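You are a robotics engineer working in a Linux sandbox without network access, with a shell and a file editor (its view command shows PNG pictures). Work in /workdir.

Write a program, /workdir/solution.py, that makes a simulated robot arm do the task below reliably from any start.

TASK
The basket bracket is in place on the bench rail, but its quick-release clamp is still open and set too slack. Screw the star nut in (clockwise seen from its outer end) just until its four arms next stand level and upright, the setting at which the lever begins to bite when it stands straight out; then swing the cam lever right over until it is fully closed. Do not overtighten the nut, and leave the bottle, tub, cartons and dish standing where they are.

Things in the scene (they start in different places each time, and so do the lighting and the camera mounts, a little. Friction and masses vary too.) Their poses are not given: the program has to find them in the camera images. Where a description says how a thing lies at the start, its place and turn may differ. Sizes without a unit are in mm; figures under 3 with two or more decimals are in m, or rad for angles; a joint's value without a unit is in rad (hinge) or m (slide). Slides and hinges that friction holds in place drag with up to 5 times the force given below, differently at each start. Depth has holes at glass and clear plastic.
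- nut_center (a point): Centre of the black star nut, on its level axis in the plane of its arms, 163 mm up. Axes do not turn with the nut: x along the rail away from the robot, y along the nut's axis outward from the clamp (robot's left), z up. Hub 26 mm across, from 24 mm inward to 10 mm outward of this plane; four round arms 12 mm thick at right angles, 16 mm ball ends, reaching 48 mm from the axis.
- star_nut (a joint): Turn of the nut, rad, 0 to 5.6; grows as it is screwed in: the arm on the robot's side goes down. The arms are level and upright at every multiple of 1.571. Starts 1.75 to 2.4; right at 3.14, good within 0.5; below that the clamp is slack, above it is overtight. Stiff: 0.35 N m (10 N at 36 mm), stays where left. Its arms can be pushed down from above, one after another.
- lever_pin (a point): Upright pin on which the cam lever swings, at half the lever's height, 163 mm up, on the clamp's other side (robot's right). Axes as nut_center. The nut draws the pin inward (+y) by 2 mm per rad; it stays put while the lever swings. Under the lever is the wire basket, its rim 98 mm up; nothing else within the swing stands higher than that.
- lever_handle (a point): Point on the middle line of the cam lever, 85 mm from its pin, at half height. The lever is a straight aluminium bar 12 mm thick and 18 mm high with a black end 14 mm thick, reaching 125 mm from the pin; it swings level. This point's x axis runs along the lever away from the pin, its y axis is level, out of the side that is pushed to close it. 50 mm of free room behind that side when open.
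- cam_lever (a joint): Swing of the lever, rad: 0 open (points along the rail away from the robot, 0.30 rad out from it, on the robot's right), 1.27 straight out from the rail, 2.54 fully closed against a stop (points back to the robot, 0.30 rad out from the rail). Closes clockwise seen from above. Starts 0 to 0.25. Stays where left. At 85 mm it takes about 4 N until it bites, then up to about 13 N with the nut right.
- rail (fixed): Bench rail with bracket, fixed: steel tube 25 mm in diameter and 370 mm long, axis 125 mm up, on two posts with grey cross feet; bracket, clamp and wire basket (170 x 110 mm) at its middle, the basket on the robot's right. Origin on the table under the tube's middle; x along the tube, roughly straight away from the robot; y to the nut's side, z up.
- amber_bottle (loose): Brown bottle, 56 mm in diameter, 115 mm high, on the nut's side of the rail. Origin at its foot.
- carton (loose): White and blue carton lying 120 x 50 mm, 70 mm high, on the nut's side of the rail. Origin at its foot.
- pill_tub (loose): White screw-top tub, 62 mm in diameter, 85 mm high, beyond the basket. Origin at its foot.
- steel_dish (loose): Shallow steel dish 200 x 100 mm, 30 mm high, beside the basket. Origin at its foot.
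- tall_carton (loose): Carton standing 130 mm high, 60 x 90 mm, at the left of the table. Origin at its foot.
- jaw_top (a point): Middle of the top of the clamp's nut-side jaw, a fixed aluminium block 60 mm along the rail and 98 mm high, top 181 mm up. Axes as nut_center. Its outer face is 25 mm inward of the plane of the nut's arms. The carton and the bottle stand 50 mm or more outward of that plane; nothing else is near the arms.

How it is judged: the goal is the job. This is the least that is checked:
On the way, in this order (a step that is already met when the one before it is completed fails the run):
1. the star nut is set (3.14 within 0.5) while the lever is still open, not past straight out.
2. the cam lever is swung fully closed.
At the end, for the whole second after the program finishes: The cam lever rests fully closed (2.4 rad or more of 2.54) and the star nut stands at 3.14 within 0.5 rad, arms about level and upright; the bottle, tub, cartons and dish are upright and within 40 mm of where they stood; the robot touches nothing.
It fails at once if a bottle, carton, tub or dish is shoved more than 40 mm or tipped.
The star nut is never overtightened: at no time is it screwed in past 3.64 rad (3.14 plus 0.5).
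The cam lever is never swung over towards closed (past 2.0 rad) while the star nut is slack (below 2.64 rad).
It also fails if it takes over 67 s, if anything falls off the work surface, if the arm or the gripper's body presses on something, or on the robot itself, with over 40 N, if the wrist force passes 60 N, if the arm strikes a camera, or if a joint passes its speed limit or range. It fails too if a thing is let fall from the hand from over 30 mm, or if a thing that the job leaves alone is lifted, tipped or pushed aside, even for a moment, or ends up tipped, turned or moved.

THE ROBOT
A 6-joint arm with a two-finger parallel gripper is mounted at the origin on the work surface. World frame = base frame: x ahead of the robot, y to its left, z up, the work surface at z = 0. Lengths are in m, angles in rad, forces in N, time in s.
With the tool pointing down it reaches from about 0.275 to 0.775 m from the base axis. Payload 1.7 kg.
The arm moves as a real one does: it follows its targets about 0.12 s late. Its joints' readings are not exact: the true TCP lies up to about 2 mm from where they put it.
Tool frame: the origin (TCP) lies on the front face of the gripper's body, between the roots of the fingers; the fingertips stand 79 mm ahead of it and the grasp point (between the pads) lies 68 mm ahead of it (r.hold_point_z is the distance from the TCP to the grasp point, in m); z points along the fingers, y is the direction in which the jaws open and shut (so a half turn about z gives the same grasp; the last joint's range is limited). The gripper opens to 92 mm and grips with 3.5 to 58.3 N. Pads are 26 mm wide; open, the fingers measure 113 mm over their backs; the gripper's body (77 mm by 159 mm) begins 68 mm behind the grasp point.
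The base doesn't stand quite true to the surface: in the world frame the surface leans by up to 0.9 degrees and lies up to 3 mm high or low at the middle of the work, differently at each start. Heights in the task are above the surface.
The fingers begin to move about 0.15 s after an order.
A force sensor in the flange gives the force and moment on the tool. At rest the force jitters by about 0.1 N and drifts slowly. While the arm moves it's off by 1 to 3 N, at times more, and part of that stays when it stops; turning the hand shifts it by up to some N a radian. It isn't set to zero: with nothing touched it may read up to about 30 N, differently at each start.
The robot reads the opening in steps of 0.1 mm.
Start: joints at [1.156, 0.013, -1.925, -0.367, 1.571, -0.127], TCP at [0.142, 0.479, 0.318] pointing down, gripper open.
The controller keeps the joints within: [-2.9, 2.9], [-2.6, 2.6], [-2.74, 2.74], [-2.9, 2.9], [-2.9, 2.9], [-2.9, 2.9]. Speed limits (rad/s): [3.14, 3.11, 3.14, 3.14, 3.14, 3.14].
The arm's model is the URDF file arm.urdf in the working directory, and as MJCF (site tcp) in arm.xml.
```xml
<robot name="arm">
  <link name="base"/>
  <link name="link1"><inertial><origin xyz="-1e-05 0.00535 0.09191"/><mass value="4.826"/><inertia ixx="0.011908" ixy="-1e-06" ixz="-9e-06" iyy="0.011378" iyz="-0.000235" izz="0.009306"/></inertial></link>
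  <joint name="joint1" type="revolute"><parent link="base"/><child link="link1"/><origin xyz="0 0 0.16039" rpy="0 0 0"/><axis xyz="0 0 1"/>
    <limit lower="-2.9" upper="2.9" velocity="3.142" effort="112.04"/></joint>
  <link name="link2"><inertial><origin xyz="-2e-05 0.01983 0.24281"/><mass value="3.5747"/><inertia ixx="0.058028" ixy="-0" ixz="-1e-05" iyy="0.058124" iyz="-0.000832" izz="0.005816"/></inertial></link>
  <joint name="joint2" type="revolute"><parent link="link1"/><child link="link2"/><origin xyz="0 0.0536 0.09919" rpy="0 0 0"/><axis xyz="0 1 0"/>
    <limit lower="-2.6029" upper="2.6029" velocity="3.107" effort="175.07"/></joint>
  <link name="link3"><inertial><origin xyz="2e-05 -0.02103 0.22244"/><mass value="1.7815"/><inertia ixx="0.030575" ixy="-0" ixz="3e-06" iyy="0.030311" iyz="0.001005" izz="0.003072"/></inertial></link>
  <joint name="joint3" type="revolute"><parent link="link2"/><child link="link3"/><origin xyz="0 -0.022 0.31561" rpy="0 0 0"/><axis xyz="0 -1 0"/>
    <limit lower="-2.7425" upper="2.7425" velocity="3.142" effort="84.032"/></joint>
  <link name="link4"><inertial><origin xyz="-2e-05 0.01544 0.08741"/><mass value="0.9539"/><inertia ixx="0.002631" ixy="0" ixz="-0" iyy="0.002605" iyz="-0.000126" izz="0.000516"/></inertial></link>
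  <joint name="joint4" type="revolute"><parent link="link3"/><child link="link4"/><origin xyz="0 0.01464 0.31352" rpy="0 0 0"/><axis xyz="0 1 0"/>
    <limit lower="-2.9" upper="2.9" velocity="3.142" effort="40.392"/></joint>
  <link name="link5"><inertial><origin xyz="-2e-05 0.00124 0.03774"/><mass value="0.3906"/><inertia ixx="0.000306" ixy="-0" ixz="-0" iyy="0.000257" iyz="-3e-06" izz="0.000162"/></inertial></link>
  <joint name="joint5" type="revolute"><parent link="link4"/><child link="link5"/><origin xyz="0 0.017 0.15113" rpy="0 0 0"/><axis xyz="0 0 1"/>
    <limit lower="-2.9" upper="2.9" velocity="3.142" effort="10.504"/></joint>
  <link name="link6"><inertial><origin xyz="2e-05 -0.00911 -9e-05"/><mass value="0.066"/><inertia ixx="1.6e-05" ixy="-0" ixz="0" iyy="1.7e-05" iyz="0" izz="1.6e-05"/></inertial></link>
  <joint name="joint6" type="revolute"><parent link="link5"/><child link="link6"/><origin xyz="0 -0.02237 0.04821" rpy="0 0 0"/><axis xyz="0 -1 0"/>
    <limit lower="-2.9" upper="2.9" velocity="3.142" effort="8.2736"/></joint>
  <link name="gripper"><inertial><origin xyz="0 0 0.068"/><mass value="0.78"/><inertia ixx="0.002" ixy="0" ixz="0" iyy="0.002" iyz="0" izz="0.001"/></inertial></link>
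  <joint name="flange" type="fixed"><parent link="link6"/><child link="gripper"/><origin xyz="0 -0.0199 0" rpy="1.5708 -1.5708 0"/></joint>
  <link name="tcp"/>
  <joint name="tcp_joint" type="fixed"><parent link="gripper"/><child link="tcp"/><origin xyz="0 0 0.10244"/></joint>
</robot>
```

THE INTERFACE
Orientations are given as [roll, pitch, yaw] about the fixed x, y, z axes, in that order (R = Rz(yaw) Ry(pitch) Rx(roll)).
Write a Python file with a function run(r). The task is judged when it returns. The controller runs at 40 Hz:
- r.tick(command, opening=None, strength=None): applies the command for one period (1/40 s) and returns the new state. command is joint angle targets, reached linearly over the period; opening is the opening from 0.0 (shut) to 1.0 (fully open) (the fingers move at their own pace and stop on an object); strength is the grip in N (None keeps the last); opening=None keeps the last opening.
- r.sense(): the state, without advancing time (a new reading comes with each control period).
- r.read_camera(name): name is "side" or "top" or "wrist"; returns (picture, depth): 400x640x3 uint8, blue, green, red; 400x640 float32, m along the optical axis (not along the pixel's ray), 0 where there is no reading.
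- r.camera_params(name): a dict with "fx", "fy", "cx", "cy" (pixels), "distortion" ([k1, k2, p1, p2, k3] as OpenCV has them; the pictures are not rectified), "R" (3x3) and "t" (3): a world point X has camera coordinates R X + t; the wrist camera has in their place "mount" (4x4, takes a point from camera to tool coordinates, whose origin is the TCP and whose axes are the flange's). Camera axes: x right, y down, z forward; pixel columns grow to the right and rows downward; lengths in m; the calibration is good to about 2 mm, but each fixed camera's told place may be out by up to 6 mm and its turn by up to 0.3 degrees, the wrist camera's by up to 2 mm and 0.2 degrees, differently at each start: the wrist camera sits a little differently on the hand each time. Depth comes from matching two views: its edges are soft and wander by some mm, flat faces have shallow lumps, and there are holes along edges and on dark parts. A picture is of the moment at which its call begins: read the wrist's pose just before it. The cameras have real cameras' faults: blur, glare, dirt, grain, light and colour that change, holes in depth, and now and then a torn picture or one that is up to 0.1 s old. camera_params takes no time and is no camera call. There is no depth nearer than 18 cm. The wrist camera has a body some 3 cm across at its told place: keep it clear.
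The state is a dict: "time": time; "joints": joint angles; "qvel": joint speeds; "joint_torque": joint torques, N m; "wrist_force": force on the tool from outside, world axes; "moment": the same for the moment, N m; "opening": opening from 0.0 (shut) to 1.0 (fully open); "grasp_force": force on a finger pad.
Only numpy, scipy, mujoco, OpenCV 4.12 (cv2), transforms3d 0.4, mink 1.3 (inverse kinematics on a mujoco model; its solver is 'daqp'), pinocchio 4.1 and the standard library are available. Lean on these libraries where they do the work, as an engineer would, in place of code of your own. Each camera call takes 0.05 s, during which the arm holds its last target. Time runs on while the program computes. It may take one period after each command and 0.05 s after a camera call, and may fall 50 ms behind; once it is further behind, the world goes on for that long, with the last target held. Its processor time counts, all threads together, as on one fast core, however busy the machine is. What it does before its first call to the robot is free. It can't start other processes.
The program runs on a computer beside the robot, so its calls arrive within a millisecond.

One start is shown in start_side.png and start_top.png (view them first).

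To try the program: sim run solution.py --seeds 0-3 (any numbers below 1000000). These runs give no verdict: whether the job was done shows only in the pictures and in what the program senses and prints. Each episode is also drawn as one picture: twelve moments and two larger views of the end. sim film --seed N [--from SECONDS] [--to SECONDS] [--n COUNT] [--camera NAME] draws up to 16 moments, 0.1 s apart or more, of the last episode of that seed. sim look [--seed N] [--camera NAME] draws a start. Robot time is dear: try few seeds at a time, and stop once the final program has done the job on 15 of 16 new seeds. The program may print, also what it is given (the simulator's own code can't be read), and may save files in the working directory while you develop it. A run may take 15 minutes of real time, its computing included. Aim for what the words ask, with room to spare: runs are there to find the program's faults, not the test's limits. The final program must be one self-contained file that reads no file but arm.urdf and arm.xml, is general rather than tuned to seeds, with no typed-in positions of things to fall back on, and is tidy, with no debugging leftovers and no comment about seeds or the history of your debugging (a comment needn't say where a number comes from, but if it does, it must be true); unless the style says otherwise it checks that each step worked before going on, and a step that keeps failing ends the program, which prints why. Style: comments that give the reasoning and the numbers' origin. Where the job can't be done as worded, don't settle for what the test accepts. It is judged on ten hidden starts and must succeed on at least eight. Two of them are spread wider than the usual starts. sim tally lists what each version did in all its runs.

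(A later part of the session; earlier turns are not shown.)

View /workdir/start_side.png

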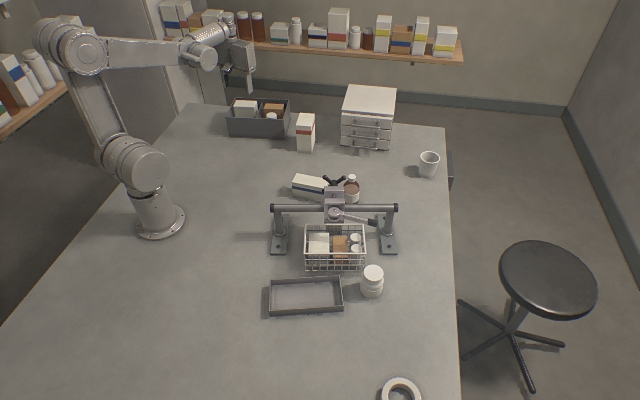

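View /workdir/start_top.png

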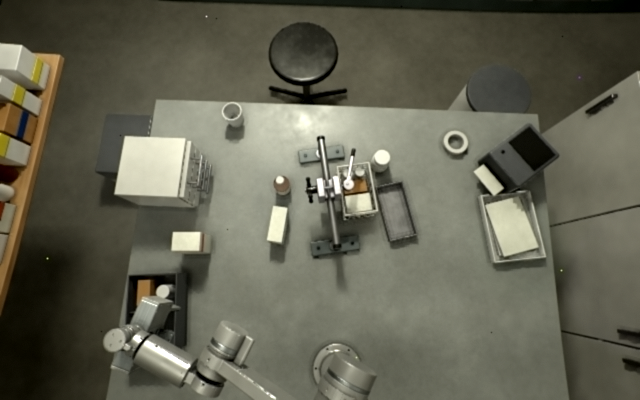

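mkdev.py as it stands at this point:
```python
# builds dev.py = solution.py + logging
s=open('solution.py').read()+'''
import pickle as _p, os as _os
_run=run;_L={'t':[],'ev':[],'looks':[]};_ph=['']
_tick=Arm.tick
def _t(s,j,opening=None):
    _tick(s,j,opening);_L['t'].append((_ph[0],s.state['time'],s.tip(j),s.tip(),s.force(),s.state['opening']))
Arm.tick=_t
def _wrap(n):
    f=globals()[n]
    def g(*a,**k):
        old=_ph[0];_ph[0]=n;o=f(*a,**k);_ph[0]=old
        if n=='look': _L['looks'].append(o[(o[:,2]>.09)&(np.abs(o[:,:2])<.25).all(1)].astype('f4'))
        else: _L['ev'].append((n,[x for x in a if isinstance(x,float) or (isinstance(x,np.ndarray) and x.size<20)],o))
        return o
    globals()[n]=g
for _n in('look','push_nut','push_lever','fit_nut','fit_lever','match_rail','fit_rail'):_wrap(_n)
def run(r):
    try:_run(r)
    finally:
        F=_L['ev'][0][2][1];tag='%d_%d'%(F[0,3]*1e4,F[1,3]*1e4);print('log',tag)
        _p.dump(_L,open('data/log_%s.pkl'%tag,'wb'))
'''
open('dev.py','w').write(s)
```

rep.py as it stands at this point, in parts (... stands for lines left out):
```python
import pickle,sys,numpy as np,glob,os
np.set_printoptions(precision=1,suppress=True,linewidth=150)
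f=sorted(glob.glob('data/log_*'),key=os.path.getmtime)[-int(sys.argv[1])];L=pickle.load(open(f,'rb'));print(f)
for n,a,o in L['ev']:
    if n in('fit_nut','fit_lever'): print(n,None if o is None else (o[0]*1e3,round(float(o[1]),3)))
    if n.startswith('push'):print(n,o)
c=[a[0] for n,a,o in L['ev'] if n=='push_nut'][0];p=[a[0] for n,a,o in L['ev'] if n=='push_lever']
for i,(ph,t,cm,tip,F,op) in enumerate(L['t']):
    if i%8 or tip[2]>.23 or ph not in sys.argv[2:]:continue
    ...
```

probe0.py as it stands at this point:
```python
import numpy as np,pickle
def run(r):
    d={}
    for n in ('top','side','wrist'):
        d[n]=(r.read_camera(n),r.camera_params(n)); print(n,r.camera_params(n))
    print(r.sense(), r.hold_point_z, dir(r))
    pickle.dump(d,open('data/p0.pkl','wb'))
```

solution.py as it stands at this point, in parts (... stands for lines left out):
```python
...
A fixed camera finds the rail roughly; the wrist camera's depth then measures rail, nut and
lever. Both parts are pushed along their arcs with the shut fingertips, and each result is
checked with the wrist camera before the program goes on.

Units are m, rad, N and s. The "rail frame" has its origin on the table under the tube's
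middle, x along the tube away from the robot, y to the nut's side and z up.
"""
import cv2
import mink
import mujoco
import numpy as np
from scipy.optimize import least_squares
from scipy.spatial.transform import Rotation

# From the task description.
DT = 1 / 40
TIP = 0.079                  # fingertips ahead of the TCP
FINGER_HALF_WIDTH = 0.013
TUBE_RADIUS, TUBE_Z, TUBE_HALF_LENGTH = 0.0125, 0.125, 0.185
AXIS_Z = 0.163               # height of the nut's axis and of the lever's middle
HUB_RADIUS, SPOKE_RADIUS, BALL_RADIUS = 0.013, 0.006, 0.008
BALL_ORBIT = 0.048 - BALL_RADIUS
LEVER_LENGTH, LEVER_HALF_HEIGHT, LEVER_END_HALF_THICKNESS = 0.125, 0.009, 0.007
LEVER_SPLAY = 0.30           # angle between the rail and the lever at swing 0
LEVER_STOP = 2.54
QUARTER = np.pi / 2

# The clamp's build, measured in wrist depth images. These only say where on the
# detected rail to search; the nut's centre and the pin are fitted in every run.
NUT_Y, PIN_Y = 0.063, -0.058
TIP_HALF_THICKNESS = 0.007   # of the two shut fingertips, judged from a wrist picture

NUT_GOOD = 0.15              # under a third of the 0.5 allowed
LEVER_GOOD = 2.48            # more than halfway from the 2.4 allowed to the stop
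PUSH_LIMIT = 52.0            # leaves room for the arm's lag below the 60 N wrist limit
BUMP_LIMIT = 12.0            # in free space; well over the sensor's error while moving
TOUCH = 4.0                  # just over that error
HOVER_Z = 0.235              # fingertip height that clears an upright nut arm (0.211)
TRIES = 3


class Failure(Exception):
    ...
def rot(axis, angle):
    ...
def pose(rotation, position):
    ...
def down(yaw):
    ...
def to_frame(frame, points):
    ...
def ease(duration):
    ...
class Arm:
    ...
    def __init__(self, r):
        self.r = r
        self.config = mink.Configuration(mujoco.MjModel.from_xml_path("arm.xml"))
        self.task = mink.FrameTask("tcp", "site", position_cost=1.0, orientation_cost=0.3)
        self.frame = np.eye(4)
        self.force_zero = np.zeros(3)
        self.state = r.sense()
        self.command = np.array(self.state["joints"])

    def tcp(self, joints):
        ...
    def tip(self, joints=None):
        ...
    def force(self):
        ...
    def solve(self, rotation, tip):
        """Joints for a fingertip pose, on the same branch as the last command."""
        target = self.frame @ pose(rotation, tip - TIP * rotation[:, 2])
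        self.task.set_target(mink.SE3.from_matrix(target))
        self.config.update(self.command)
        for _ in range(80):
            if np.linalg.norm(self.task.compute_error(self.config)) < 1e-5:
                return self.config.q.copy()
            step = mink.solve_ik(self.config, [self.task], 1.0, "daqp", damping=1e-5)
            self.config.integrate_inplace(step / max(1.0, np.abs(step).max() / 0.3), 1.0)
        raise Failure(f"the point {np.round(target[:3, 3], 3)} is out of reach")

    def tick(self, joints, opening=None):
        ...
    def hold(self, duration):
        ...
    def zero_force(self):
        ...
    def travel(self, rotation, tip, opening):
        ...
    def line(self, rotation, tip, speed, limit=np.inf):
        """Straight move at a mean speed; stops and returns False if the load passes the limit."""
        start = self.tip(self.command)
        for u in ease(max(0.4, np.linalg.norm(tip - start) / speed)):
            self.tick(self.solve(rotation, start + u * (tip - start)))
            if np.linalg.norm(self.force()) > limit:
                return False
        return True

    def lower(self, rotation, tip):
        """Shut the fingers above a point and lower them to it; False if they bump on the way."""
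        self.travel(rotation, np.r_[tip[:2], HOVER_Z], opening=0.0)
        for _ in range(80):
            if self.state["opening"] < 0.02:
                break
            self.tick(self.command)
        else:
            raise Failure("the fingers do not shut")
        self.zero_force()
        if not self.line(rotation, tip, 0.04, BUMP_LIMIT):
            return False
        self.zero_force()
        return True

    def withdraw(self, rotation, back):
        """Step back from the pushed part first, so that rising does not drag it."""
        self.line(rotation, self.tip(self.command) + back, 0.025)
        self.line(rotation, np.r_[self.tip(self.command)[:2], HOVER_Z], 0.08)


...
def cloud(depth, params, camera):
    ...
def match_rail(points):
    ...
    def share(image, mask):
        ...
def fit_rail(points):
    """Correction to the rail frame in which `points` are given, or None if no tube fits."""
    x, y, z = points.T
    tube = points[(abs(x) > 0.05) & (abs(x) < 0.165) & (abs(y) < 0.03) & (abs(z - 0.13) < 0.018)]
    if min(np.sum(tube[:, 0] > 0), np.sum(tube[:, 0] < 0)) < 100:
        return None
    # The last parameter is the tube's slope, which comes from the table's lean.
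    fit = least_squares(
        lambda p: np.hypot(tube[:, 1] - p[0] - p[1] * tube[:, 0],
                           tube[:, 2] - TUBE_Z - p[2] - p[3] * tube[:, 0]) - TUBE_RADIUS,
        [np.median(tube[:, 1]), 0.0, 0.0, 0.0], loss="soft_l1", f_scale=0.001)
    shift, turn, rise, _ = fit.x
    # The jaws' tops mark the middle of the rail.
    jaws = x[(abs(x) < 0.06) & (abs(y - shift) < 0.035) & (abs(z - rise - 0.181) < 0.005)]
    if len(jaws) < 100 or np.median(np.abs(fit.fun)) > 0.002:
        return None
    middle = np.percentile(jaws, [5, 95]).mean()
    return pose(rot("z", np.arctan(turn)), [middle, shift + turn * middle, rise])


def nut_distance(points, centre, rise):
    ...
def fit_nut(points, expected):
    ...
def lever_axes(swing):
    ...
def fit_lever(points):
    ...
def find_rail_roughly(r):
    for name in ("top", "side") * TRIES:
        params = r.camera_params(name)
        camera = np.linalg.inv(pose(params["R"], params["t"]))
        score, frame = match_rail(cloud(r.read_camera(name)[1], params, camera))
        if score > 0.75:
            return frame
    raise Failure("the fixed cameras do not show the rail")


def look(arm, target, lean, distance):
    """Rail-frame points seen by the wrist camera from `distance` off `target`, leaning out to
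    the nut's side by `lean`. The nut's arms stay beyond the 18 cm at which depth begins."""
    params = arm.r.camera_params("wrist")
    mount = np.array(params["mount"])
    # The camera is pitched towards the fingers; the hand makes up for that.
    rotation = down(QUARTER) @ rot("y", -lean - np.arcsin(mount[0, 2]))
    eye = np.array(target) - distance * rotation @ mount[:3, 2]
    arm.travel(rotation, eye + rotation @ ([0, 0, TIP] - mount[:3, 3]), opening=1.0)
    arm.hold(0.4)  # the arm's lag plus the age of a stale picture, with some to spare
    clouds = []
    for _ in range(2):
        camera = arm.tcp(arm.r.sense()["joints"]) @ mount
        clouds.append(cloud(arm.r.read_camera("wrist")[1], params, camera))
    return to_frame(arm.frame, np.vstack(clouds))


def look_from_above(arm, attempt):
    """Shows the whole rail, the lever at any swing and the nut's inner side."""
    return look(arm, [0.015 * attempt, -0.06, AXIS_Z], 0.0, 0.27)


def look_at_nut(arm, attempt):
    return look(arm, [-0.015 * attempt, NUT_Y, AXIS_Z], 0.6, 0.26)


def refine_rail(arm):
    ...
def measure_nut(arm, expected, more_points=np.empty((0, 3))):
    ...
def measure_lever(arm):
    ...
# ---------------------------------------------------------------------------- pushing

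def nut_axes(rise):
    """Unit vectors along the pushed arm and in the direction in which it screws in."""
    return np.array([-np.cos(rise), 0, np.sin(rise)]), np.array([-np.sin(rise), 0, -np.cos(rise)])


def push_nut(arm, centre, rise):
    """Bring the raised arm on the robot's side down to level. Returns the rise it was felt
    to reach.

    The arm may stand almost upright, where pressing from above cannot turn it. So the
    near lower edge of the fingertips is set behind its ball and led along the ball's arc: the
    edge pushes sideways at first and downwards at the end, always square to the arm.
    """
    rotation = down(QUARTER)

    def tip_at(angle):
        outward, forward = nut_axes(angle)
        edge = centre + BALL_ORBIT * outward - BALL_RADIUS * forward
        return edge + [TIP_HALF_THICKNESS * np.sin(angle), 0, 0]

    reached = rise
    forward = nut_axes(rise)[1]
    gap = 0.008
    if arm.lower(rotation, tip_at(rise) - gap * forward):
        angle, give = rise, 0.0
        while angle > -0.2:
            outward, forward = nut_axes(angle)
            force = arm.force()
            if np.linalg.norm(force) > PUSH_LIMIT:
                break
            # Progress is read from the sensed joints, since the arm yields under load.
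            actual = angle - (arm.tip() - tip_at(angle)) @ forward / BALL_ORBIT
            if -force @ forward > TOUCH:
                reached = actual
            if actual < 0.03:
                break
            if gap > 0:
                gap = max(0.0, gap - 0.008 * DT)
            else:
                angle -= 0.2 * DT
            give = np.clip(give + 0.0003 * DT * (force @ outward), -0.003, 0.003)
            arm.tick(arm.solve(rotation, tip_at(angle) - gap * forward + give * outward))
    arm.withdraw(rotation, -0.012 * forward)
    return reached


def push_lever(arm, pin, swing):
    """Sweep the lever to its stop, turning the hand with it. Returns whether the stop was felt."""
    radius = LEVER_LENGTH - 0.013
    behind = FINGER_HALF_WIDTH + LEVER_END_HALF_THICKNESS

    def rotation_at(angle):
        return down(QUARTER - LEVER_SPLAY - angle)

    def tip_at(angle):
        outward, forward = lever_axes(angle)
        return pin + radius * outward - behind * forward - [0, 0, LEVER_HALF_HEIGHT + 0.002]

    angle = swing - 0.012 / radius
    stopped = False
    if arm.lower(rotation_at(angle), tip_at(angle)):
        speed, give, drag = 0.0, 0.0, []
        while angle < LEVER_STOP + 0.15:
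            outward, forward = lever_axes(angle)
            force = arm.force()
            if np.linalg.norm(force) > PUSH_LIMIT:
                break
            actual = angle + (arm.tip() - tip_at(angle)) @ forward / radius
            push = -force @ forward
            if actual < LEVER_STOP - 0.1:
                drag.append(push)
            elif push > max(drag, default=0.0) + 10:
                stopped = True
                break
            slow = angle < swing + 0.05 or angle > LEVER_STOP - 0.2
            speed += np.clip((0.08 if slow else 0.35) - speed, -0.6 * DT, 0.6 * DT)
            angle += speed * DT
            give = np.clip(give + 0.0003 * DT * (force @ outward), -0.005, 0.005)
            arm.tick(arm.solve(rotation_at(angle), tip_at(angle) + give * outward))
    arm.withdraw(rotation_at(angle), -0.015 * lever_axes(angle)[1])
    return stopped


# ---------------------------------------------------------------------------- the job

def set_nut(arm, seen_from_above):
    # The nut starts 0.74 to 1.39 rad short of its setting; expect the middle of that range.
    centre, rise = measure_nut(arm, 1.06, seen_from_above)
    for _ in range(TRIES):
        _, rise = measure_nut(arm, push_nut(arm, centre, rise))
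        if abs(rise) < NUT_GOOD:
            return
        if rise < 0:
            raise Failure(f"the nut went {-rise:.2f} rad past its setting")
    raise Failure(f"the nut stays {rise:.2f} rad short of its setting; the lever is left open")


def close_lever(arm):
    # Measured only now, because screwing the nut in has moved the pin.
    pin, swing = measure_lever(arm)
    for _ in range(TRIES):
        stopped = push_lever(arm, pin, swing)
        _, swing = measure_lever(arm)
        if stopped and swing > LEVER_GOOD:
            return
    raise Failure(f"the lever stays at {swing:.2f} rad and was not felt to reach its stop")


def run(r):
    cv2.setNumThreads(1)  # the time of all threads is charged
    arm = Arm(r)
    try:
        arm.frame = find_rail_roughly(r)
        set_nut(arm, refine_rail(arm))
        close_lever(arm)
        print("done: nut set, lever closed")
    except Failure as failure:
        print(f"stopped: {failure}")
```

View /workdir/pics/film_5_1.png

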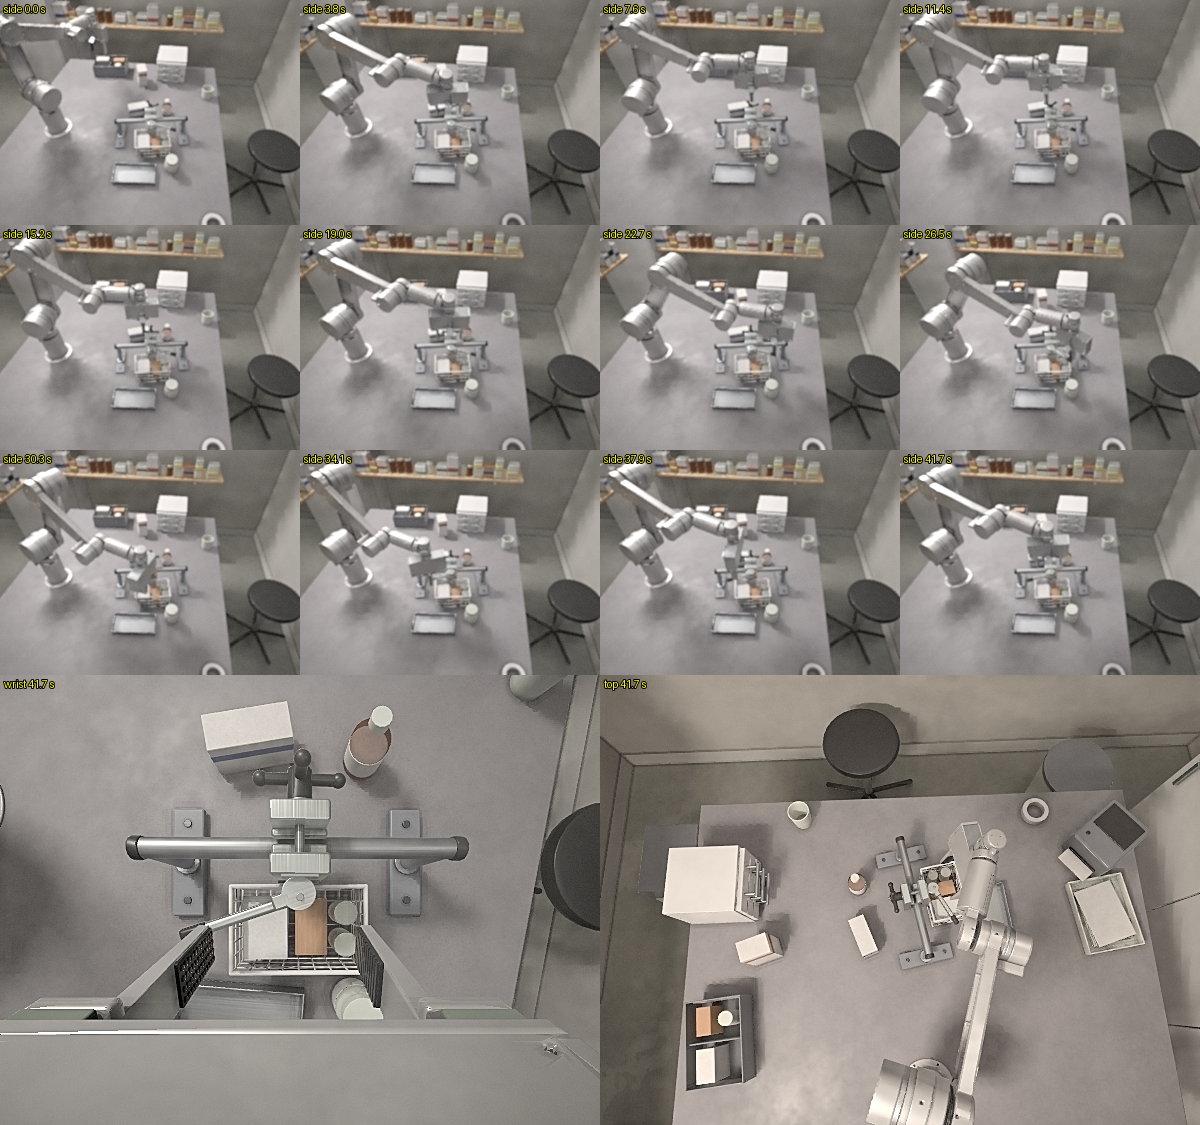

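```bash
cd /workdir; python - <<'E'
s=open('solution.py').read()
def R(a,b):
    global s
    assert s.count(a)==1,a
    s=s.replace(a,b)
R('import cv2\n','from collections import deque\n\nimport cv2\n')
R('DT = 1 / 40\n','DT = 1 / 40\nLAG = 0.12                   # how late the arm follows its targets\n')
R("PUSH_LIMIT = 52.0            # leaves room for the arm's lag below the 60 N wrist limit\n",
"""# Both limits stay under the wrist's 60 N. The nut may need 44 N (5 x 0.35 N m at 40 mm);
# the lever's sweep turns the hand, which shifts the force reading by some 6 N.
NUT_LIMIT, LEVER_LIMIT = 54.0, 48.0
""")
R("""        self.force_zero = np.zeros(3)
""","""        self.force_zero = np.zeros(3)
        self.trim = np.zeros(3)
        self.wanted = deque(maxlen=round(LAG / DT))
""")
R('''    def lower(self''','''    def follow(self, rotation, tip):
        """One period of a push. The arm yields about 0.3 mm per N (seen in its joint readings),
        which would take the fingers off a stiff part, so an integrator trims the command."""
        self.wanted.append(tip)
        error = self.wanted[0] - self.tip()
        self.trim = np.clip(self.trim + 2.0 * DT * error, -0.025, 0.025)
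        self.tick(self.solve(rotation, tip + self.trim))

    def lower(self''')
R("""            return False
        self.zero_force()
        return True
""","""            return False
        self.zero_force()
        self.trim = np.zeros(3)
        self.wanted.clear()
        return True
""")
R("self.line(rotation, self.tip(self.command) + back, 0.025)","self.line(rotation, self.tip() + back, 0.035)")
R("self.line(rotation, tip, 0.04, BUMP_LIMIT)","self.line(rotation, tip, 0.045, BUMP_LIMIT)")
R("def look(arm, target, lean, distance):","def look(arm, target, lean, distance, opening):")
R("mount[:3, 3]), opening=1.0)","mount[:3, 3]), opening)")
R('''    """Shows the whole rail, the lever at any swing and the nut's inner side."""
    return look(arm, [0.015 * attempt, -0.06, AXIS_Z], 0.0, 0.27)''','''    """Shows the rail, the lever and the nut's inner side. Open fingers would hide the closed
    lever's end; later attempts step aside in case the shut ones hide the lever."""
    return look(arm, [-0.04 * attempt, PIN_Y, AXIS_Z], 0.0, 0.27, opening=0.0)''')
R('''    return look(arm, [-0.015 * attempt, NUT_Y, AXIS_Z], 0.6, 0.26)''','''    """Shows the nut's outer side, between the open fingers."""
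    return look(arm, [-0.01 * attempt, NUT_Y, AXIS_Z], 0.6, 0.26, opening=1.0)''')
i=s.index('def push_nut');j=s.index('def run(r)')
s=s[:i]+'''def push_nut(arm, centre, rise):
    """Bring the raised arm on the robot's side down to level. Returns the rise it was felt
    to reach.

    That arm may stand almost upright, where pressing from above cannot turn it. So the near
    lower edge of the fingertips is set behind its ball and led along the ball's arc: the edge
    pushes sideways at first and downwards at the end, always square to the arm. The fingers'
    width lies along the nut's axis, which allows 12 mm of error either way.
    """
    rotation = down(QUARTER)

    def tip_at(angle):
        outward, forward = nut_axes(angle)
        edge = centre + BALL_ORBIT * outward - BALL_RADIUS * forward
        return edge + [TIP_HALF_THICKNESS, 0, 0]

    angle = reached = rise
    forward = nut_axes(rise)[1]
    gap, give = 0.008, 0.0  # the gap is twice the camera's and the arm's errors together
    if arm.lower(rotation, tip_at(rise) - gap * forward):
        while angle > -0.2 and np.linalg.norm(arm.force()) < NUT_LIMIT:
            outward, forward = nut_axes(angle)
            # Progress is read from the sensed joints, which trail the command.
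            actual = angle - (arm.tip() - tip_at(angle)) @ forward / BALL_ORBIT
            if -arm.force() @ forward > TOUCH:
                reached = actual
            if actual < 0.02:  # the arm runs on by about this much in its lag
                break
            # Both phases move at 9 mm/s: first across the gap, then along the arc.
            if gap > 0:
                gap = max(0.0, gap - 0.009 * DT)
            else:
                angle -= 0.009 / BALL_ORBIT * DT
            # Force along the nut's arm turns nothing, so give way to it, but by no more than
            # the centre may be out: further would lead the edge off the ball.
            give = np.clip(give + 0.0002 * DT * (arm.force() @ outward), -0.003, 0.003)
            arm.follow(rotation, tip_at(angle) - gap * forward + give * outward)
    arm.withdraw(rotation, -0.008 * forward)
    return reached


def push_lever(arm, pin, swing):
    """Sweep the lever to its stop, turning the hand with it. Returns whether the stop was felt."""
    radius = LEVER_LENGTH - 0.015  # far out for leverage, with both fingertips still on the bar
    behind = FINGER_HALF_WIDTH + LEVER_END_HALF_THICKNESS
    # The fingertips cover the lever's whole height and still pass 14 mm over the tube.
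    below = LEVER_HALF_HEIGHT + 0.002

    def rotation_at(angle):
        return down(QUARTER - LEVER_SPLAY - angle)

    def tip_at(angle):
        outward, forward = lever_axes(angle)
        return pin + radius * outward - behind * forward - [0, 0, below]

    angle = swing - 0.012 / radius  # 12 mm of the 50 mm that are free behind the lever
    speed, drag, stopped = 0.0, 0.0, False
    if arm.lower(rotation_at(angle), tip_at(angle)):
        while angle < LEVER_STOP + 0.15 and np.linalg.norm(arm.force()) < LEVER_LIMIT:
            forward = lever_axes(angle)[1]
            actual = angle + (arm.tip() - tip_at(angle)) @ forward / radius
            push = -arm.force() @ forward
            # Friction differs at each start, so the stop is told by a rise over the drag felt
            # in the stretch before it. The stop is looked for from 9 mm short of its place.
            if actual > LEVER_STOP - 0.08:
                if push > drag + 8.0:
                    stopped = True
                    break
            elif actual > LEVER_STOP - 0.4:
                drag = max(drag, push)
            # Slow (rad/s) when meeting the lever and the stop, as the arm halts late.
            wanted = 0.06 if angle > LEVER_STOP - 0.2 else 0.12 if angle < swing + 0.02 else 0.4
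            speed += np.clip(wanted - speed, -0.6 * DT, 0.6 * DT)
            angle += speed * DT
            arm.follow(rotation_at(angle), tip_at(angle))
    arm.withdraw(rotation_at(angle), -0.012 * lever_axes(angle)[1])
    return stopped


# ---------------------------------------------------------------------------- the job

def set_nut(arm, seen_from_above):
    # The nut starts 0.74 to 1.39 rad short of its setting; expect the middle of that range.
    centre, rise = measure_nut(arm, 1.06, seen_from_above)
    for _ in range(TRIES):
        centre, rise = measure_nut(arm, push_nut(arm, centre, rise))
        if abs(rise) < NUT_GOOD:
            return
        if rise < 0:
            raise Failure(f"the nut went {-rise:.2f} rad past its setting")
    raise Failure(f"the nut stays {rise:.2f} rad short of its setting; the lever is left open")


def close_lever(arm):
    # Measured only now, because screwing the nut in has moved the pin.
    pin, swing = measure_lever(arm)
    for _ in range(TRIES):
        stopped = push_lever(arm, pin, swing)
        _, swing = measure_lever(arm)
        if stopped and swing > LEVER_GOOD:
            return
    raise Failure(f"the lever is at {swing:.2f} rad and is not confirmed to be at its stop")


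'''+s[j:]
open('solution.py','w').write(s)
E
python mkdev.py; sim run dev.py --seeds 2-6
cat > summ.py <<'E'
import pickle,sys,numpy as np,glob,os
for f in sorted(glob.glob('data/log_*'),key=os.path.getmtime)[-int(sys.argv[1]):]:
    L=pickle.load(open(f,'rb'));T=L['t'];F=L['ev'][0][2][1]
    g=lambda p:np.array([np.linalg.norm(t[4]) for t in T if t[0]==p and t[3][2]<.21] or [0])
    n=g('push_nut');l=g('push_lever')
    print(f[9:-4],'yaw %.2f score %.2f'%(np.arcsin(F[1,0]),L['ev'][0][2][0]),'nutF p75 %.1f max %.1f levF med %.1f p85 %.1f max %.1f'%(np.percentile(n,75),n.max(),np.median(l),np.percentile(l,85),l.max()),'minz look %.3f'%min(t[3][2] for t in T if t[0]=='look'),
     [(e[0][4:7],None if e[2] is None else round(float(e[2][0][1]*1e3),1)) for e in L['ev'] if e[0] in('fit_nut','fit_lever')])
E
python summ.py 5
```

```text
seed 2: ran (36.26 s, 0.66 s of it while the program computed)
  peaks (forces smoothed over 0.04 s; joint_speed as a share of its limit): {'wrist_N': 28.06, 'joint_speed': 0.46}
  printed:
    nut at 2.14 rad
    nut at 3.15 rad
    lever at 0.18 rad
    lever at 2.54 rad
    done: nut set, lever closed
    log 6274_-75
seed 3: ran (38.3 s, 0.97 s of it while the program computed)
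  peaks (forces smoothed over 0.04 s; joint_speed as a share of its limit): {'wrist_N': 27.34, 'joint_speed': 0.46}
  printed:
    nut at 1.82 rad
    nut at 3.14 rad
    lever at 0.10 rad
    lever at 2.54 rad
    done: nut set, lever closed
    log 5775_-825
seed 4: ran (35.84 s, 0.52 s of it while the program computed)
  peaks (forces smoothed over 0.04 s; joint_speed as a share of its limit): {'wrist_N': 30.99, 'joint_speed': 0.47}
  printed:
    nut at 2.13 rad
    nut at 3.18 rad
    lever at 0.10 rad
    lever at 2.54 rad
    done: nut set, lever closed
    log 5775_-275
seed 5: ran (38.05 s, 1.38 s of it while the program computed)
  peaks (forces smoothed over 0.04 s; joint_speed as a share of its limit): {'wrist_N': 29.76, 'joint_speed': 0.46}
  printed:
    nut at 1.79 rad
    nut at 3.18 rad
    lever at 0.09 rad
    lever at 2.54 rad
    done: nut set, lever closed
    log 4875_1424
seed 6: ran (35.51 s, 0.86 s of it while the program computed)
  peaks (forces smoothed over 0.04 s; joint_speed as a share of its limit): {'wrist_N': 30.77, 'joint_speed': 0.47}
  printed:
    nut at 2.37 rad
    nut at 3.15 rad
    lever at 0.16 rad
    lever at 2.54 rad
    done: nut set, lever closed
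    log 6475_1024
seed 2 drawn, picture: /workdir/pics/film_10_2.png
seed 3 drawn, picture: /workdir/pics/film_10_3.png
seed 4 drawn, picture: /workdir/pics/film_10_4.png
seed 5 drawn, picture: /workdir/pics/film_10_5.png
seed 6 drawn, picture: /workdir/pics/film_10_6.png
5 run
6274_-75 yaw 0.06 score 1.11 nutF p75 9.1 max 12.5 levF med 11.4 p85 17.5 max 27.9 minz look 0.234 [('nut', 62.8), ('nut', 62.3), ('lev', -57.6), ('lev', -57.3)]
4875_1424 yaw -0.06 score 1.13 nutF p75 10.0 max 10.9 levF med 12.0 p85 19.6 max 33.8 minz look 0.234 [('nut', 62.1), ('nut', 61.5), ('lev', -57.7), ('lev', -57.7)]
5775_-275 yaw -0.22 score 1.07 nutF p75 10.6 max 11.9 levF med 13.2 p85 16.3 max 29.3 minz look 0.234 [('nut', 63.3), ('nut', 62.5), ('lev', -56.5), ('lev', -57.0)]
5775_-825 yaw 0.22 score 1.18 nutF p75 8.9 max 9.5 levF med 12.8 p85 18.7 max 29.3 minz look 0.234 [('nut', 62.8), ('nut', 62.4), ('lev', -57.8), ('lev', -57.5)]
6475_1024 yaw -0.26 score 1.21 nutF p75 10.2 max 10.9 levF med 12.5 p85 22.6 max 35.8 minz look 0.235 [('nut', 64.0), ('nut', 63.4), ('lev', -57.2), ('lev', -57.4)]
```

```bash
cd /workdir; python rep.py 1 push_nut push_lever; python rep.py 4 push_nut
```

View /workdir/pics/film_10_5.png

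```text
data/log_6475_1024.pkl
fit_nut (array([  0.2,  64. , 163.9]), 0.767)
push_nut 0.01967133799351785
fit_nut (array([  0.4,  63.4, 165.3]), -0.01)
fit_lever (array([  0. , -57.2, 163. ]), 0.157)
push_lever True
fit_lever (array([  0. , -57.4, 163. ]), 2.541)
N 6.2 [-10.5   0.2  59.1] [ -0.2  -0.2 -10.9] [-0.5 -0.1  1.2] |1.3| 0.004
N 6.4 [-11.2  -0.2  42.1] [ 0.5  0.2 -2.5] [-0.7  0.2 -0.7] |1.0| 0.004
N 6.6 [-10.7  -0.   39.2] [0. 0. 0.] [-0.1 -0.3 -0.3] |0.5| 0.004
N 6.8 [-10.6  -0.   39.3] [-0.1  0.  -0. ] [-0.2 -0.4 -0.4] |0.5| 0.004
N 7.0 [-10.7   0.   39.1] [-0.9 -0.  -0.7] [-0.4 -0.1  0.5] |0.6| 0.004
N 7.2 [-12.1  -0.6  36. ] [-0.9  0.7  1.4] [ 0.2 -0.5  0.4] |0.7| 0.004
N 7.4 [-13.1  -1.1  35. ] [-1.2  1.5  1.9] [ 0.6 -0.   0.8] |1.0| 0.004
N 7.6 [-13.9  -1.1  36.1] [-1.9  2.1 -0.5] [ 0.4 -0.4  0.6] |0.8| 0.004
N 7.8 [-16.2   0.4  34.6] [-1.   0.7 -0.6] [0.5 0.3 0.4] |0.7| 0.004
N 8.0 [-17.1   0.7  34. ] [-1.5  0.2 -1.4] [ 3.6 -0.4  1.6] |3.9| 0.004
N 8.2 [-17.7   0.6  33.9] [-2.5 -0.  -3.3] [ 7.5 -0.1  3.9] |8.5| 0.004
N 8.4 [-18.9   0.6  32.8] [-3.1 -0.2 -4.4] [6.7 0.4 5.6] |8.7| 0.004
N 8.6 [-20.6   0.6  31. ] [-3.1 -0.5 -4.9] [5.2 0.2 7.7] |9.3| 0.004
N 8.8 [-22.2   0.6  29.3] [-3.  -0.7 -5.2] [ 3.4 -0.   9.2] |9.8| 0.004
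N 9.0 [-23.7   0.6  27.5] [-2.8 -0.9 -5.3] [ 2.8  0.5 10.5] |10.9| 0.004
N 9.2 [-25.2   0.6  25.7] [-2.6 -1.2 -5.3] [ 1.7 -0.1 10.2] |10.3| 0.004
N 9.4 [-26.6   0.5  23.9] [-2.4 -1.3 -5.1] [ 2.2  0.5 10.2] |10.4| 0.004
N 9.6 [-27.7   0.5  22.2] [-2.2 -1.5 -5.1] [ 2.   0.8 10.3] |10.5| 0.004
N 9.8 [-28.7   0.4  20.5] [-2.1 -1.6 -5. ] [ 1.7  1.9 10.1] |10.4| 0.004
N 10.0 [-29.6   0.4  18.9] [-2.  -1.8 -5. ] [1.5 2.7 9.2] |9.7| 0.004
N 10.2 [-30.4   0.4  17.3] [-1.9 -1.9 -5. ] [1.9 2.8 9.6] |10.2| 0.004
N 10.4 [-31.1   0.4  15.8] [-1.9 -2.1 -5.2] [1.8 3.2 9.1] |9.8| 0.004
N 10.6 [-31.7   0.3  14.4] [-1.9 -2.1 -5.7] [2.1 3.5 9. ] |9.9| 0.004
N 10.8 [-32.2   0.3  13.1] [-1.9 -2.3 -6.5] [2.  3.9 8.8] |9.9| 0.004
N 11.0 [-32.5   0.3  12. ] [-2.  -2.4 -7.6] [1.8 4.2 9. ] |10.1| 0.004
N 11.2 [-32.8   0.3  10.8] [-2.1 -2.5 -9.1] [2.1 3.9 9.2] |10.2| 0.004
N 11.4 [-33.3   0.4   8.8] [-1.9 -2.7 -9.8] [0.2 3.8 9.8] |10.5| 0.004
N 11.6 [-33.7   0.4   7.2] [-1.1 -1.9 -3.1] [1.7 4.1 9.2] |10.2| 0.004
N 11.8 [-35.5  -0.7   8. ] [1.7 0.8 7.1] [ 0.4 -0.2  0.6] |0.8| 0.004
N 12.0 [-33.8   0.6  16.4] [ 0.1 -0.2  0.9] [-0.3 -0.1  0.6] |0.7| 0.004
N 12.2 [-34.7   0.   20.5] [ 1.1  0.3 12.9] [-0.  -0.1 -0.2] |0.2| 0.004
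N 12.4 [-33.8   0.4  46.4] [ 0.1 -0.1 14.2] [-0.3  0.2  0.4] |0.5| 0.004
L 17.5 a 0.044 r 111.9 lag 0.1 push 0.8 rad 0.2 z -0.1
L 17.7 a 0.045 r 111.8 lag 0.0 push 0.1 rad 0.1 z 0.0
L 17.9 a 0.045 r 111.8 lag -0.0 push -0.3 rad 0.2 z -0.1
L 18.1 a 0.045 r 111.7 lag -0.1 push 0.1 rad 0.3 z 0.3
L 18.3 a 0.045 r 111.7 lag -0.1 push -0.7 rad -0.0 z -0.1
L 18.5 a 0.046 r 111.7 lag -0.1 push 0.6 rad -0.4 z 0.3
L 18.7 a 0.045 r 111.8 lag 0.0 push 0.4 rad 0.3 z 0.2
L 18.9 a 0.044 r 111.9 lag 0.1 push -0.2 rad 0.1 z -0.2
L 19.1 a 0.045 r 111.9 lag 0.1 push 0.1 rad 0.1 z 0.2
L 19.3 a 0.045 r 111.8 lag 0.6 push 0.3 rad 0.0 z -0.2
L 19.5 a 0.048 r 110.8 lag 2.9 push 0.1 rad -0.1 z -0.1
L 19.7 a 0.071 r 110.4 lag 3.7 push 0.4 rad 0.4 z 0.2
L 19.9 a 0.115 r 112.5 lag 2.1 push 0.3 rad -0.0 z -0.3
L 20.1 a 0.144 r 112.5 lag 1.3 push 1.0 rad -0.0 z -0.1
L 20.3 a 0.153 r 112.5 lag 3.0 push 10.0 rad 6.2 z -3.4
L 20.5 a 0.180 r 112.5 lag 3.9 push 9.6 rad 5.8 z -2.2
L 20.7 a 0.224 r 112.5 lag 5.6 push 10.3 rad 5.3 z -0.9
L 20.9 a 0.292 r 112.4 lag 7.0 push 10.2 rad 4.6 z 0.2
L 21.1 a 0.374 r 112.3 lag 7.2 push 10.1 rad 3.4 z 1.1
L 21.3 a 0.455 r 112.3 lag 7.5 push 10.4 rad 1.9 z 2.3
L 21.5 a 0.536 r 112.2 lag 7.7 push 10.2 rad 1.0 z 3.9
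L 21.7 a 0.617 r 112.3 lag 8.0 push 9.7 rad -0.1 z 5.7
L 21.9 a 0.697 r 112.3 lag 8.2 push 10.3 rad -1.7 z 6.8
L 22.1 a 0.777 r 112.3 lag 8.5 push 9.7 rad -0.9 z 7.3
L 22.3 a 0.859 r 112.5 lag 8.4 push 8.7 rad -1.2 z 6.6
L 22.5 a 0.941 r 112.7 lag 8.4 push 10.0 rad -1.1 z 7.7
L 22.7 a 1.021 r 112.8 lag 8.4 push 10.4 rad -0.2 z 7.0
L 22.9 a 1.101 r 112.9 lag 8.5 push 10.1 rad 0.6 z 7.2
L 23.1 a 1.182 r 113.0 lag 8.5 push 10.1 rad 1.6 z 7.0
L 23.3 a 1.262 r 113.1 lag 8.5 push 10.6 rad 1.9 z 7.3
L 23.5 a 1.341 r 113.3 lag 8.8 push 11.1 rad 3.1 z 7.6
L 23.7 a 1.419 r 113.5 lag 9.1 push 11.6 rad 3.4 z 7.6
L 23.9 a 1.498 r 114.1 lag 9.7 push 12.6 rad -2.1 z 5.5
L 24.1 a 1.576 r 114.7 lag 10.4 push 13.3 rad -0.1 z 5.8
L 24.3 a 1.654 r 114.9 lag 11.3 push 14.0 rad 3.3 z 6.2
L 24.5 a 1.732 r 115.0 lag 12.3 push 14.5 rad 6.9 z 7.0
L 24.7 a 1.814 r 114.8 lag 12.8 push 14.8 rad 10.0 z 7.1
L 24.9 a 1.898 r 114.2 lag 12.9 push 17.4 rad 10.5 z 6.2
L 25.1 a 1.981 r 113.9 lag 13.0 push 16.0 rad 9.9 z 4.9
L 25.3 a 2.064 r 113.4 lag 12.9 push 18.7 rad 11.9 z 4.5
L 25.5 a 2.145 r 113.3 lag 13.0 push 17.5 rad 10.0 z 2.3
L 25.7 a 2.227 r 113.1 lag 12.9 push 16.7 rad 12.0 z 2.1
L 25.9 a 2.307 r 113.1 lag 13.0 push 18.6 rad 12.3 z 0.9
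L 26.1 a 2.384 r 113.1 lag 12.1 push 20.5 rad 14.0 z 1.2
L 26.3 a 2.445 r 112.7 lag 10.2 push 19.3 rad 12.5 z -1.2
L 26.5 a 2.476 r 112.6 lag 8.9 push 17.8 rad 12.3 z -2.4
L 26.7 a 2.488 r 112.6 lag 8.3 push 18.5 rad 12.2 z -2.7
L 26.9 a 2.497 r 112.7 lag 8.4 push 19.0 rad 12.1 z -2.7
L 27.1 a 2.506 r 112.9 lag 8.6 push 20.3 rad 11.5 z -2.6
L 27.3 a 2.518 r 112.9 lag 8.5 push 20.0 rad 11.0 z -2.3
L 27.5 a 2.529 r 112.8 lag 8.5 push 18.1 rad 11.6 z -4.0
L 27.7 a 2.542 r 112.7 lag 8.3 push 18.8 rad 12.5 z -4.1
L 27.9 a 2.552 r 112.8 lag 8.5 push 20.7 rad 14.0 z -4.5
L 28.1 a 2.553 r 112.9 lag 10.0 push 25.7 rad 15.7 z -4.8
L 28.3 a 2.554 r 113.1 lag 10.8 push 30.8 rad 17.0 z -5.0
L 28.5 a 2.553 r 113.1 lag 4.1 push 27.3 rad 15.1 z -7.3
L 28.7 a 2.529 r 111.6 lag -5.0 push 4.3 rad 2.5 z -1.3
L 28.9 a 2.464 r 115.5 lag -1.5 push 3.7 rad 3.2 z -0.9
L 29.1 a 2.453 r 116.0 lag -0.1 push 4.4 rad 2.8 z -0.7
L 29.3 a 2.458 r 117.4 lag -0.4 push 4.0 rad 2.7 z -1.7
L 29.5 a 2.454 r 116.3 lag -0.2 push 4.1 rad 2.6 z -0.3
L 29.7 a 2.452 r 115.9 lag -0.1 push 4.3 rad 3.1 z -0.9
data/log_4875_1424.pkl
fit_nut (array([  0.5,  62.1, 163.9]), 1.354)
push_nut 0.013273427063709048
fit_nut (array([  0.8,  61.5, 165. ]), -0.04)
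fit_lever (array([  0. , -57.7, 163. ]), 0.094)
push_lever True
fit_lever (array([  0. , -57.7, 163. ]), 2.544)
N 7.0 [13.6 -0.1 50.1] [ 0.4  0.1 -6.1] [ 0.1 -0.4  0.2] |0.5| 0.004
N 7.2 [13.6 -0.1 42.1] [0.4 0.1 0.4] [-0.1 -0.9  0.8] |1.2| 0.004
N 7.5 [14.  -0.  42.4] [0.  0.  0.1] [-0.5 -0.7  0.2] |0.9| 0.004
N 7.7 [14.  -0.  42.4] [-0.7  0.  -0.1] [-0.   0.1  0.2] |0.2| 0.004
N 7.8 [12.5 -0.5 40.3] [-1.2  0.6  1.9] [ 0.3 -0.1 -0.5] |0.7| 0.004
N 8.1 [11.  -1.  41.3] [-1.4  1.4  1.2] [ 0.7  0.5 -0.1] |0.8| 0.004
N 8.2 [ 9.3 -0.8 42.2] [-1.8  1.7 -0.2] [0.3 0.8 0.3] |0.9| 0.004
N 8.4 [ 7.   0.3 41.6] [-1.4  0.6 -0.4] [ 3.9 -1.3 -0.2] |4.2| 0.004
N 8.7 [ 6.3  0.2 41.9] [-2.5  0.5 -1.2] [ 9.9 -0.  -2. ] |10.1| 0.004
N 8.8 [ 4.5  0.2 41.7] [-2.9  0.4 -1.8] [ 9.6 -0.9 -0.3] |9.6| 0.004
N 9.1 [ 2.7  0.2 41.4] [-3.2  0.4 -2.4] [ 9.3 -0.6  0.8] |9.4| 0.004
N 9.2 [ 0.8  0.2 41. ] [-3.4  0.2 -3. ] [ 9.4 -0.5  2.8] |9.8| 0.004
N 9.4 [-1.   0.3 40.6] [-3.7  0.1 -3.4] [ 8.7 -0.9  3.7] |9.5| 0.004
N 9.7 [-2.9  0.2 40.1] [-3.9  0.1 -3.9] [ 8.9 -1.   5.6] |10.6| 0.004
N 9.8 [-4.7  0.2 39.4] [-4.  -0.  -4.2] [ 8.2 -0.7  6.4] |10.5| 0.004
N 10.1 [-6.7  0.3 38.6] [-4.  -0.2 -4.3] [ 7.9 -0.6  6.7] |10.4| 0.004
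N 10.2 [-8.5  0.2 37.8] [-4.  -0.2 -4.5] [ 7.6 -0.7  6.7] |10.1| 0.004
N 10.4 [-10.3   0.2  36.9] [-3.9 -0.3 -4.5] [7.2 0.3 6.9] |10.0| 0.004
N 10.7 [-12.1   0.2  35.9] [-3.9 -0.3 -4.4] [7.  0.5 6.5] |9.6| 0.004
N 10.8 [-13.7   0.1  34.8] [-3.7 -0.4 -4.3] [7.4 0.8 6.9] |10.1| 0.004
N 11.1 [-15.4   0.1  33.7] [-3.6 -0.4 -4.2] [7.9 1.  6.3] |10.2| 0.004
N 11.2 [-16.8   0.1  32.7] [-3.6 -0.4 -4.2] [8.1 1.3 5.4] |9.8| 0.004
N 11.4 [-18.1   0.1  31.5] [-3.5 -0.4 -4.2] [8.2 1.8 5. ] |9.8| 0.004
N 11.7 [-19.4   0.1  30.3] [-3.5 -0.5 -4.3] [9.  1.9 5.2] |10.6| 0.004
N 11.8 [-20.5   0.1  29.1] [-3.5 -0.5 -4.4] [8.1 1.7 5.4] |9.9| 0.004
N 12.1 [-21.6   0.1  27.8] [-3.5 -0.5 -4.5] [8.4 2.1 5.4] |10.2| 0.004
N 12.2 [-22.7   0.   26.6] [-3.6 -0.5 -4.7] [7.2 1.1 6.9] |10.0| 0.004
N 12.4 [-23.8   0.1  25.1] [-3.6 -0.6 -4.8] [6.5 0.6 7. ] |9.6| 0.004
N 12.7 [-24.8   0.1  23.6] [-3.5 -0.6 -4.8] [5.9 0.6 7.9] |9.9| 0.004
N 12.8 [-25.8   0.1  22.2] [-3.5 -0.7 -5. ] [5.8 1.  8. ] |9.9| 0.004
N 13.1 [-26.6   0.1  21. ] [-3.5 -0.7 -5.5] [6.2 1.3 7.6] |9.9| 0.004
N 13.2 [-27.2   0.1  19.9] [-3.7 -0.7 -6.3] [6.3 1.  7.3] |9.7| 0.004
N 13.4 [-27.8   0.1  18.9] [-3.8 -0.8 -7.5] [6.7 0.9 7.2] |9.9| 0.004
N 13.7 [-28.3   0.1  17.7] [-3.9 -0.9 -8.6] [5.5 0.7 8. ] |9.7| 0.004
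N 13.8 [-29.1   0.1  15. ] [-3.7 -0.9 -8.3] [3.7 1.  8.9] |9.7| 0.004
N 14.1 [-29.8   0.2  12.8] [-3.4 -1.  -8. ] [3.1 0.7 9.3] |9.9| 0.004
N 14.2 [-30.3   0.2  10.8] [-3.2 -1.2 -7.9] [2.6 1.1 9.4] |9.8| 0.004
N 14.4 [-30.7   0.2   9. ] [-3.1 -1.2 -7.7] [1.6 1.5 9.3] |9.5| 0.004
N 14.7 [-30.9   0.2   7.8] [-2.4 -1.  -4. ] [2.5 1.9 9.2] |9.7| 0.004
N 14.8 [-32.5  -0.4   8.7] [1.3 0.5 6. ] [0.2 0.3 0.3] |0.5| 0.004
N 15.1 [-30.8   0.2  16.3] [ 0.  -0.   0.8] [0.1 0.5 0.6] |0.8| 0.004
N 15.2 [-31.9  -0.2  20.3] [ 1.2  0.4 12.9] [-0.8  0.3 -0.4] |0.9| 0.004
N 15.4 [-31.    0.1  45.8] [ 0.3  0.1 14.8] [ 0.3 -0.  -0.2] |0.4| 0.004
```

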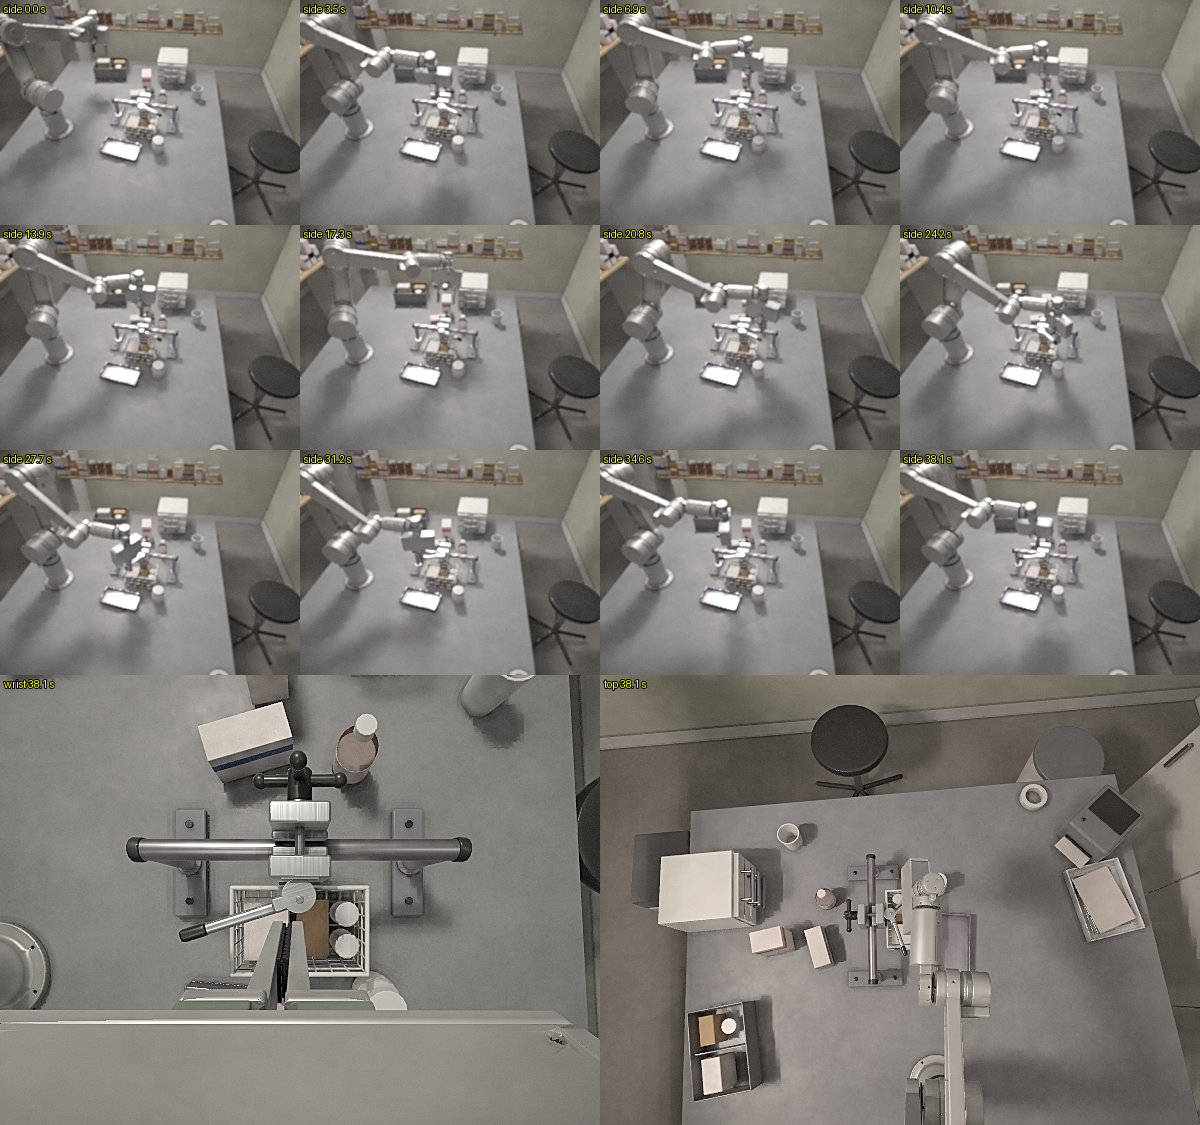

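```bash
cd /workdir; python - <<'E'
s=open('solution.py').read()
def R(a,b):
    global s
    assert s.count(a)==1,a
    s=s.replace(a,b)
R('''        target = self.frame @ pose(rotation, tip - TIP * rotation[:, 2])
''','''        target = self.frame @ pose(rotation, tip)
        # Pointing down, the tool reaches 0.775 m. From 0.74 m on it leans outwards about its
        # fingertips, which keeps the elbow bent at the far end of the open lever.
        x, y = target[:2, 3]
        reach = np.hypot(x, y)
        lean = 3.0 * max(0.0, reach - 0.74) * np.array([y, -x, 0.0]) / reach
        target[:3, :3] = Rotation.from_rotvec(lean).as_matrix() @ target[:3, :3]
        target[:3, 3] -= TIP * target[:3, 2]
''')
R('''def push_lever(arm, pin, swing):
    """Sweep the lever to its stop, turning the hand with it. Returns whether the stop was felt."""
''','''def push_lever(arm, pin, swing, drag):
    """Sweep the lever to its stop, turning the hand with it. Returns whether the stop was felt
    and the drag just before it, which a further try from close to the stop cannot feel anew."""
''')
R("speed, drag, stopped = 0.0, 0.0, False","speed, stopped = 0.0, False")
R("    return stopped\n","    return stopped, drag\n")
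R('''    for _ in range(TRIES):
        stopped = push_lever(arm, pin, swing)''','''    drag = 0.0
    for _ in range(TRIES):
        stopped, drag = push_lever(arm, pin, swing, drag)''')
R('''        close_lever(arm)
        print(''','''        close_lever(arm)
        if abs(measure_nut(arm, 0.0)[1]) > 2 * NUT_GOOD:
            raise Failure("the nut turned while the lever was closed")
        print(''')
R("NUT_Y, PIN_Y = 0.063, -0.058\nTIP_HALF_THICKNESS = 0.007   # of the two shut fingertips, judged from a wrist picture","NUT_Y, PIN_Y = 0.063, -0.058\n\nTIP_HALF_THICKNESS = 0.007   # of the two shut fingertips, judged from a wrist picture")
R("HUB_RADIUS, SPOKE","JAW_TOP_Z = 0.181\nHUB_RADIUS, SPOKE")
R("rise - 0.181","rise - JAW_TOP_Z")
R("        if score > 0.75:","        if score > 0.75:  # half of a perfect match")
R("the gap is twice the camera's and the arm's errors together","the gap is twice the camera's and the arm's 2 mm together")
open('solution.py','w').write(s)
E
cat > kin.py <<'E'
from solution import *
import itertools
class Fake:
    def __init__(s): s.q=np.array([1.156,0.013,-1.925,-0.367,1.571,-0.127]);s.Q=[s.q]
    def sense(s): return dict(joints=s.q,wrist_force=np.zeros(3),opening=0.)
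    def tick(s,q,*a): s.q=q;s.Q.append(q);return s.sense()
    def camera_params(s,n):
        import pickle;return pickle.load(open('data/p0.pkl','rb'))[n][1]
    def read_camera(s,n): return None,np.zeros((4,4))
for x,y,yaw in itertools.product((.42,.72),(-.2,.2),(-.55,.55)):
    r=Fake();a=Arm(r);a.frame=pose(rot('z',yaw),[x,y,0])
    try:
        look_from_above(a,0);look_at_nut(a,0);push_nut(a,np.array([0,NUT_Y,AXIS_Z]),1.39);look_at_nut(a,0);look_from_above(a,0)
        push_lever(a,np.array([0,PIN_Y,AXIS_Z]),0.,0.);look_from_above(a,0);look_at_nut(a,0);e='ok'
    except Failure as f:e=f
    Q=np.array(r.Q);print(x,y,yaw,e,abs(Q).max(0).round(2),'elbow',abs(Q[:,2]).min().round(2),'speed',abs(np.diff(Q,axis=0)).max()/DT,len(Q)*DT)
E
python kin.py
```

```text
0.42 -0.2 -0.55 ok [1.16 0.47 2.52 0.69 1.81 1.92] elbow 1.67 speed 1.4936134850031113 39.225
0.42 -0.2 0.55 ok [1.16 0.51 2.5  0.72 1.65 2.83] elbow 1.46 speed 1.4944017385544317 41.125
0.42 0.2 -0.55 ok [1.16 0.66 2.65 0.69 1.78 2.33] elbow 1.37 speed 1.4957859321139821 39.45
0.42 0.2 0.55 ok [1.16 0.4  2.45 0.69 1.79 2.11] elbow 1.63 speed 1.4908729178047064 39.1
0.72 -0.2 -0.55 ok [1.16 1.11 1.92 0.61 1.83 1.57] elbow 0.37 speed 1.4942894069131452 38.85
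Traceback (most recent call last):
  File "/workdir/kin.py", line 16, in <module>
    Q=np.array(r.Q);print(x,y,yaw,e,abs(Q).max(0).round(2),'elbow',abs(Q[:,2]).min().round(2),'speed',abs(np.diff(Q,axis=0)).max()/DT,len(Q)*DT)
                                                                                                      ~~~~~~~~~~~~~~~~~~~~~~~~~~^^
ValueError: zero-size array to reduction operation maximum which has no identity
```

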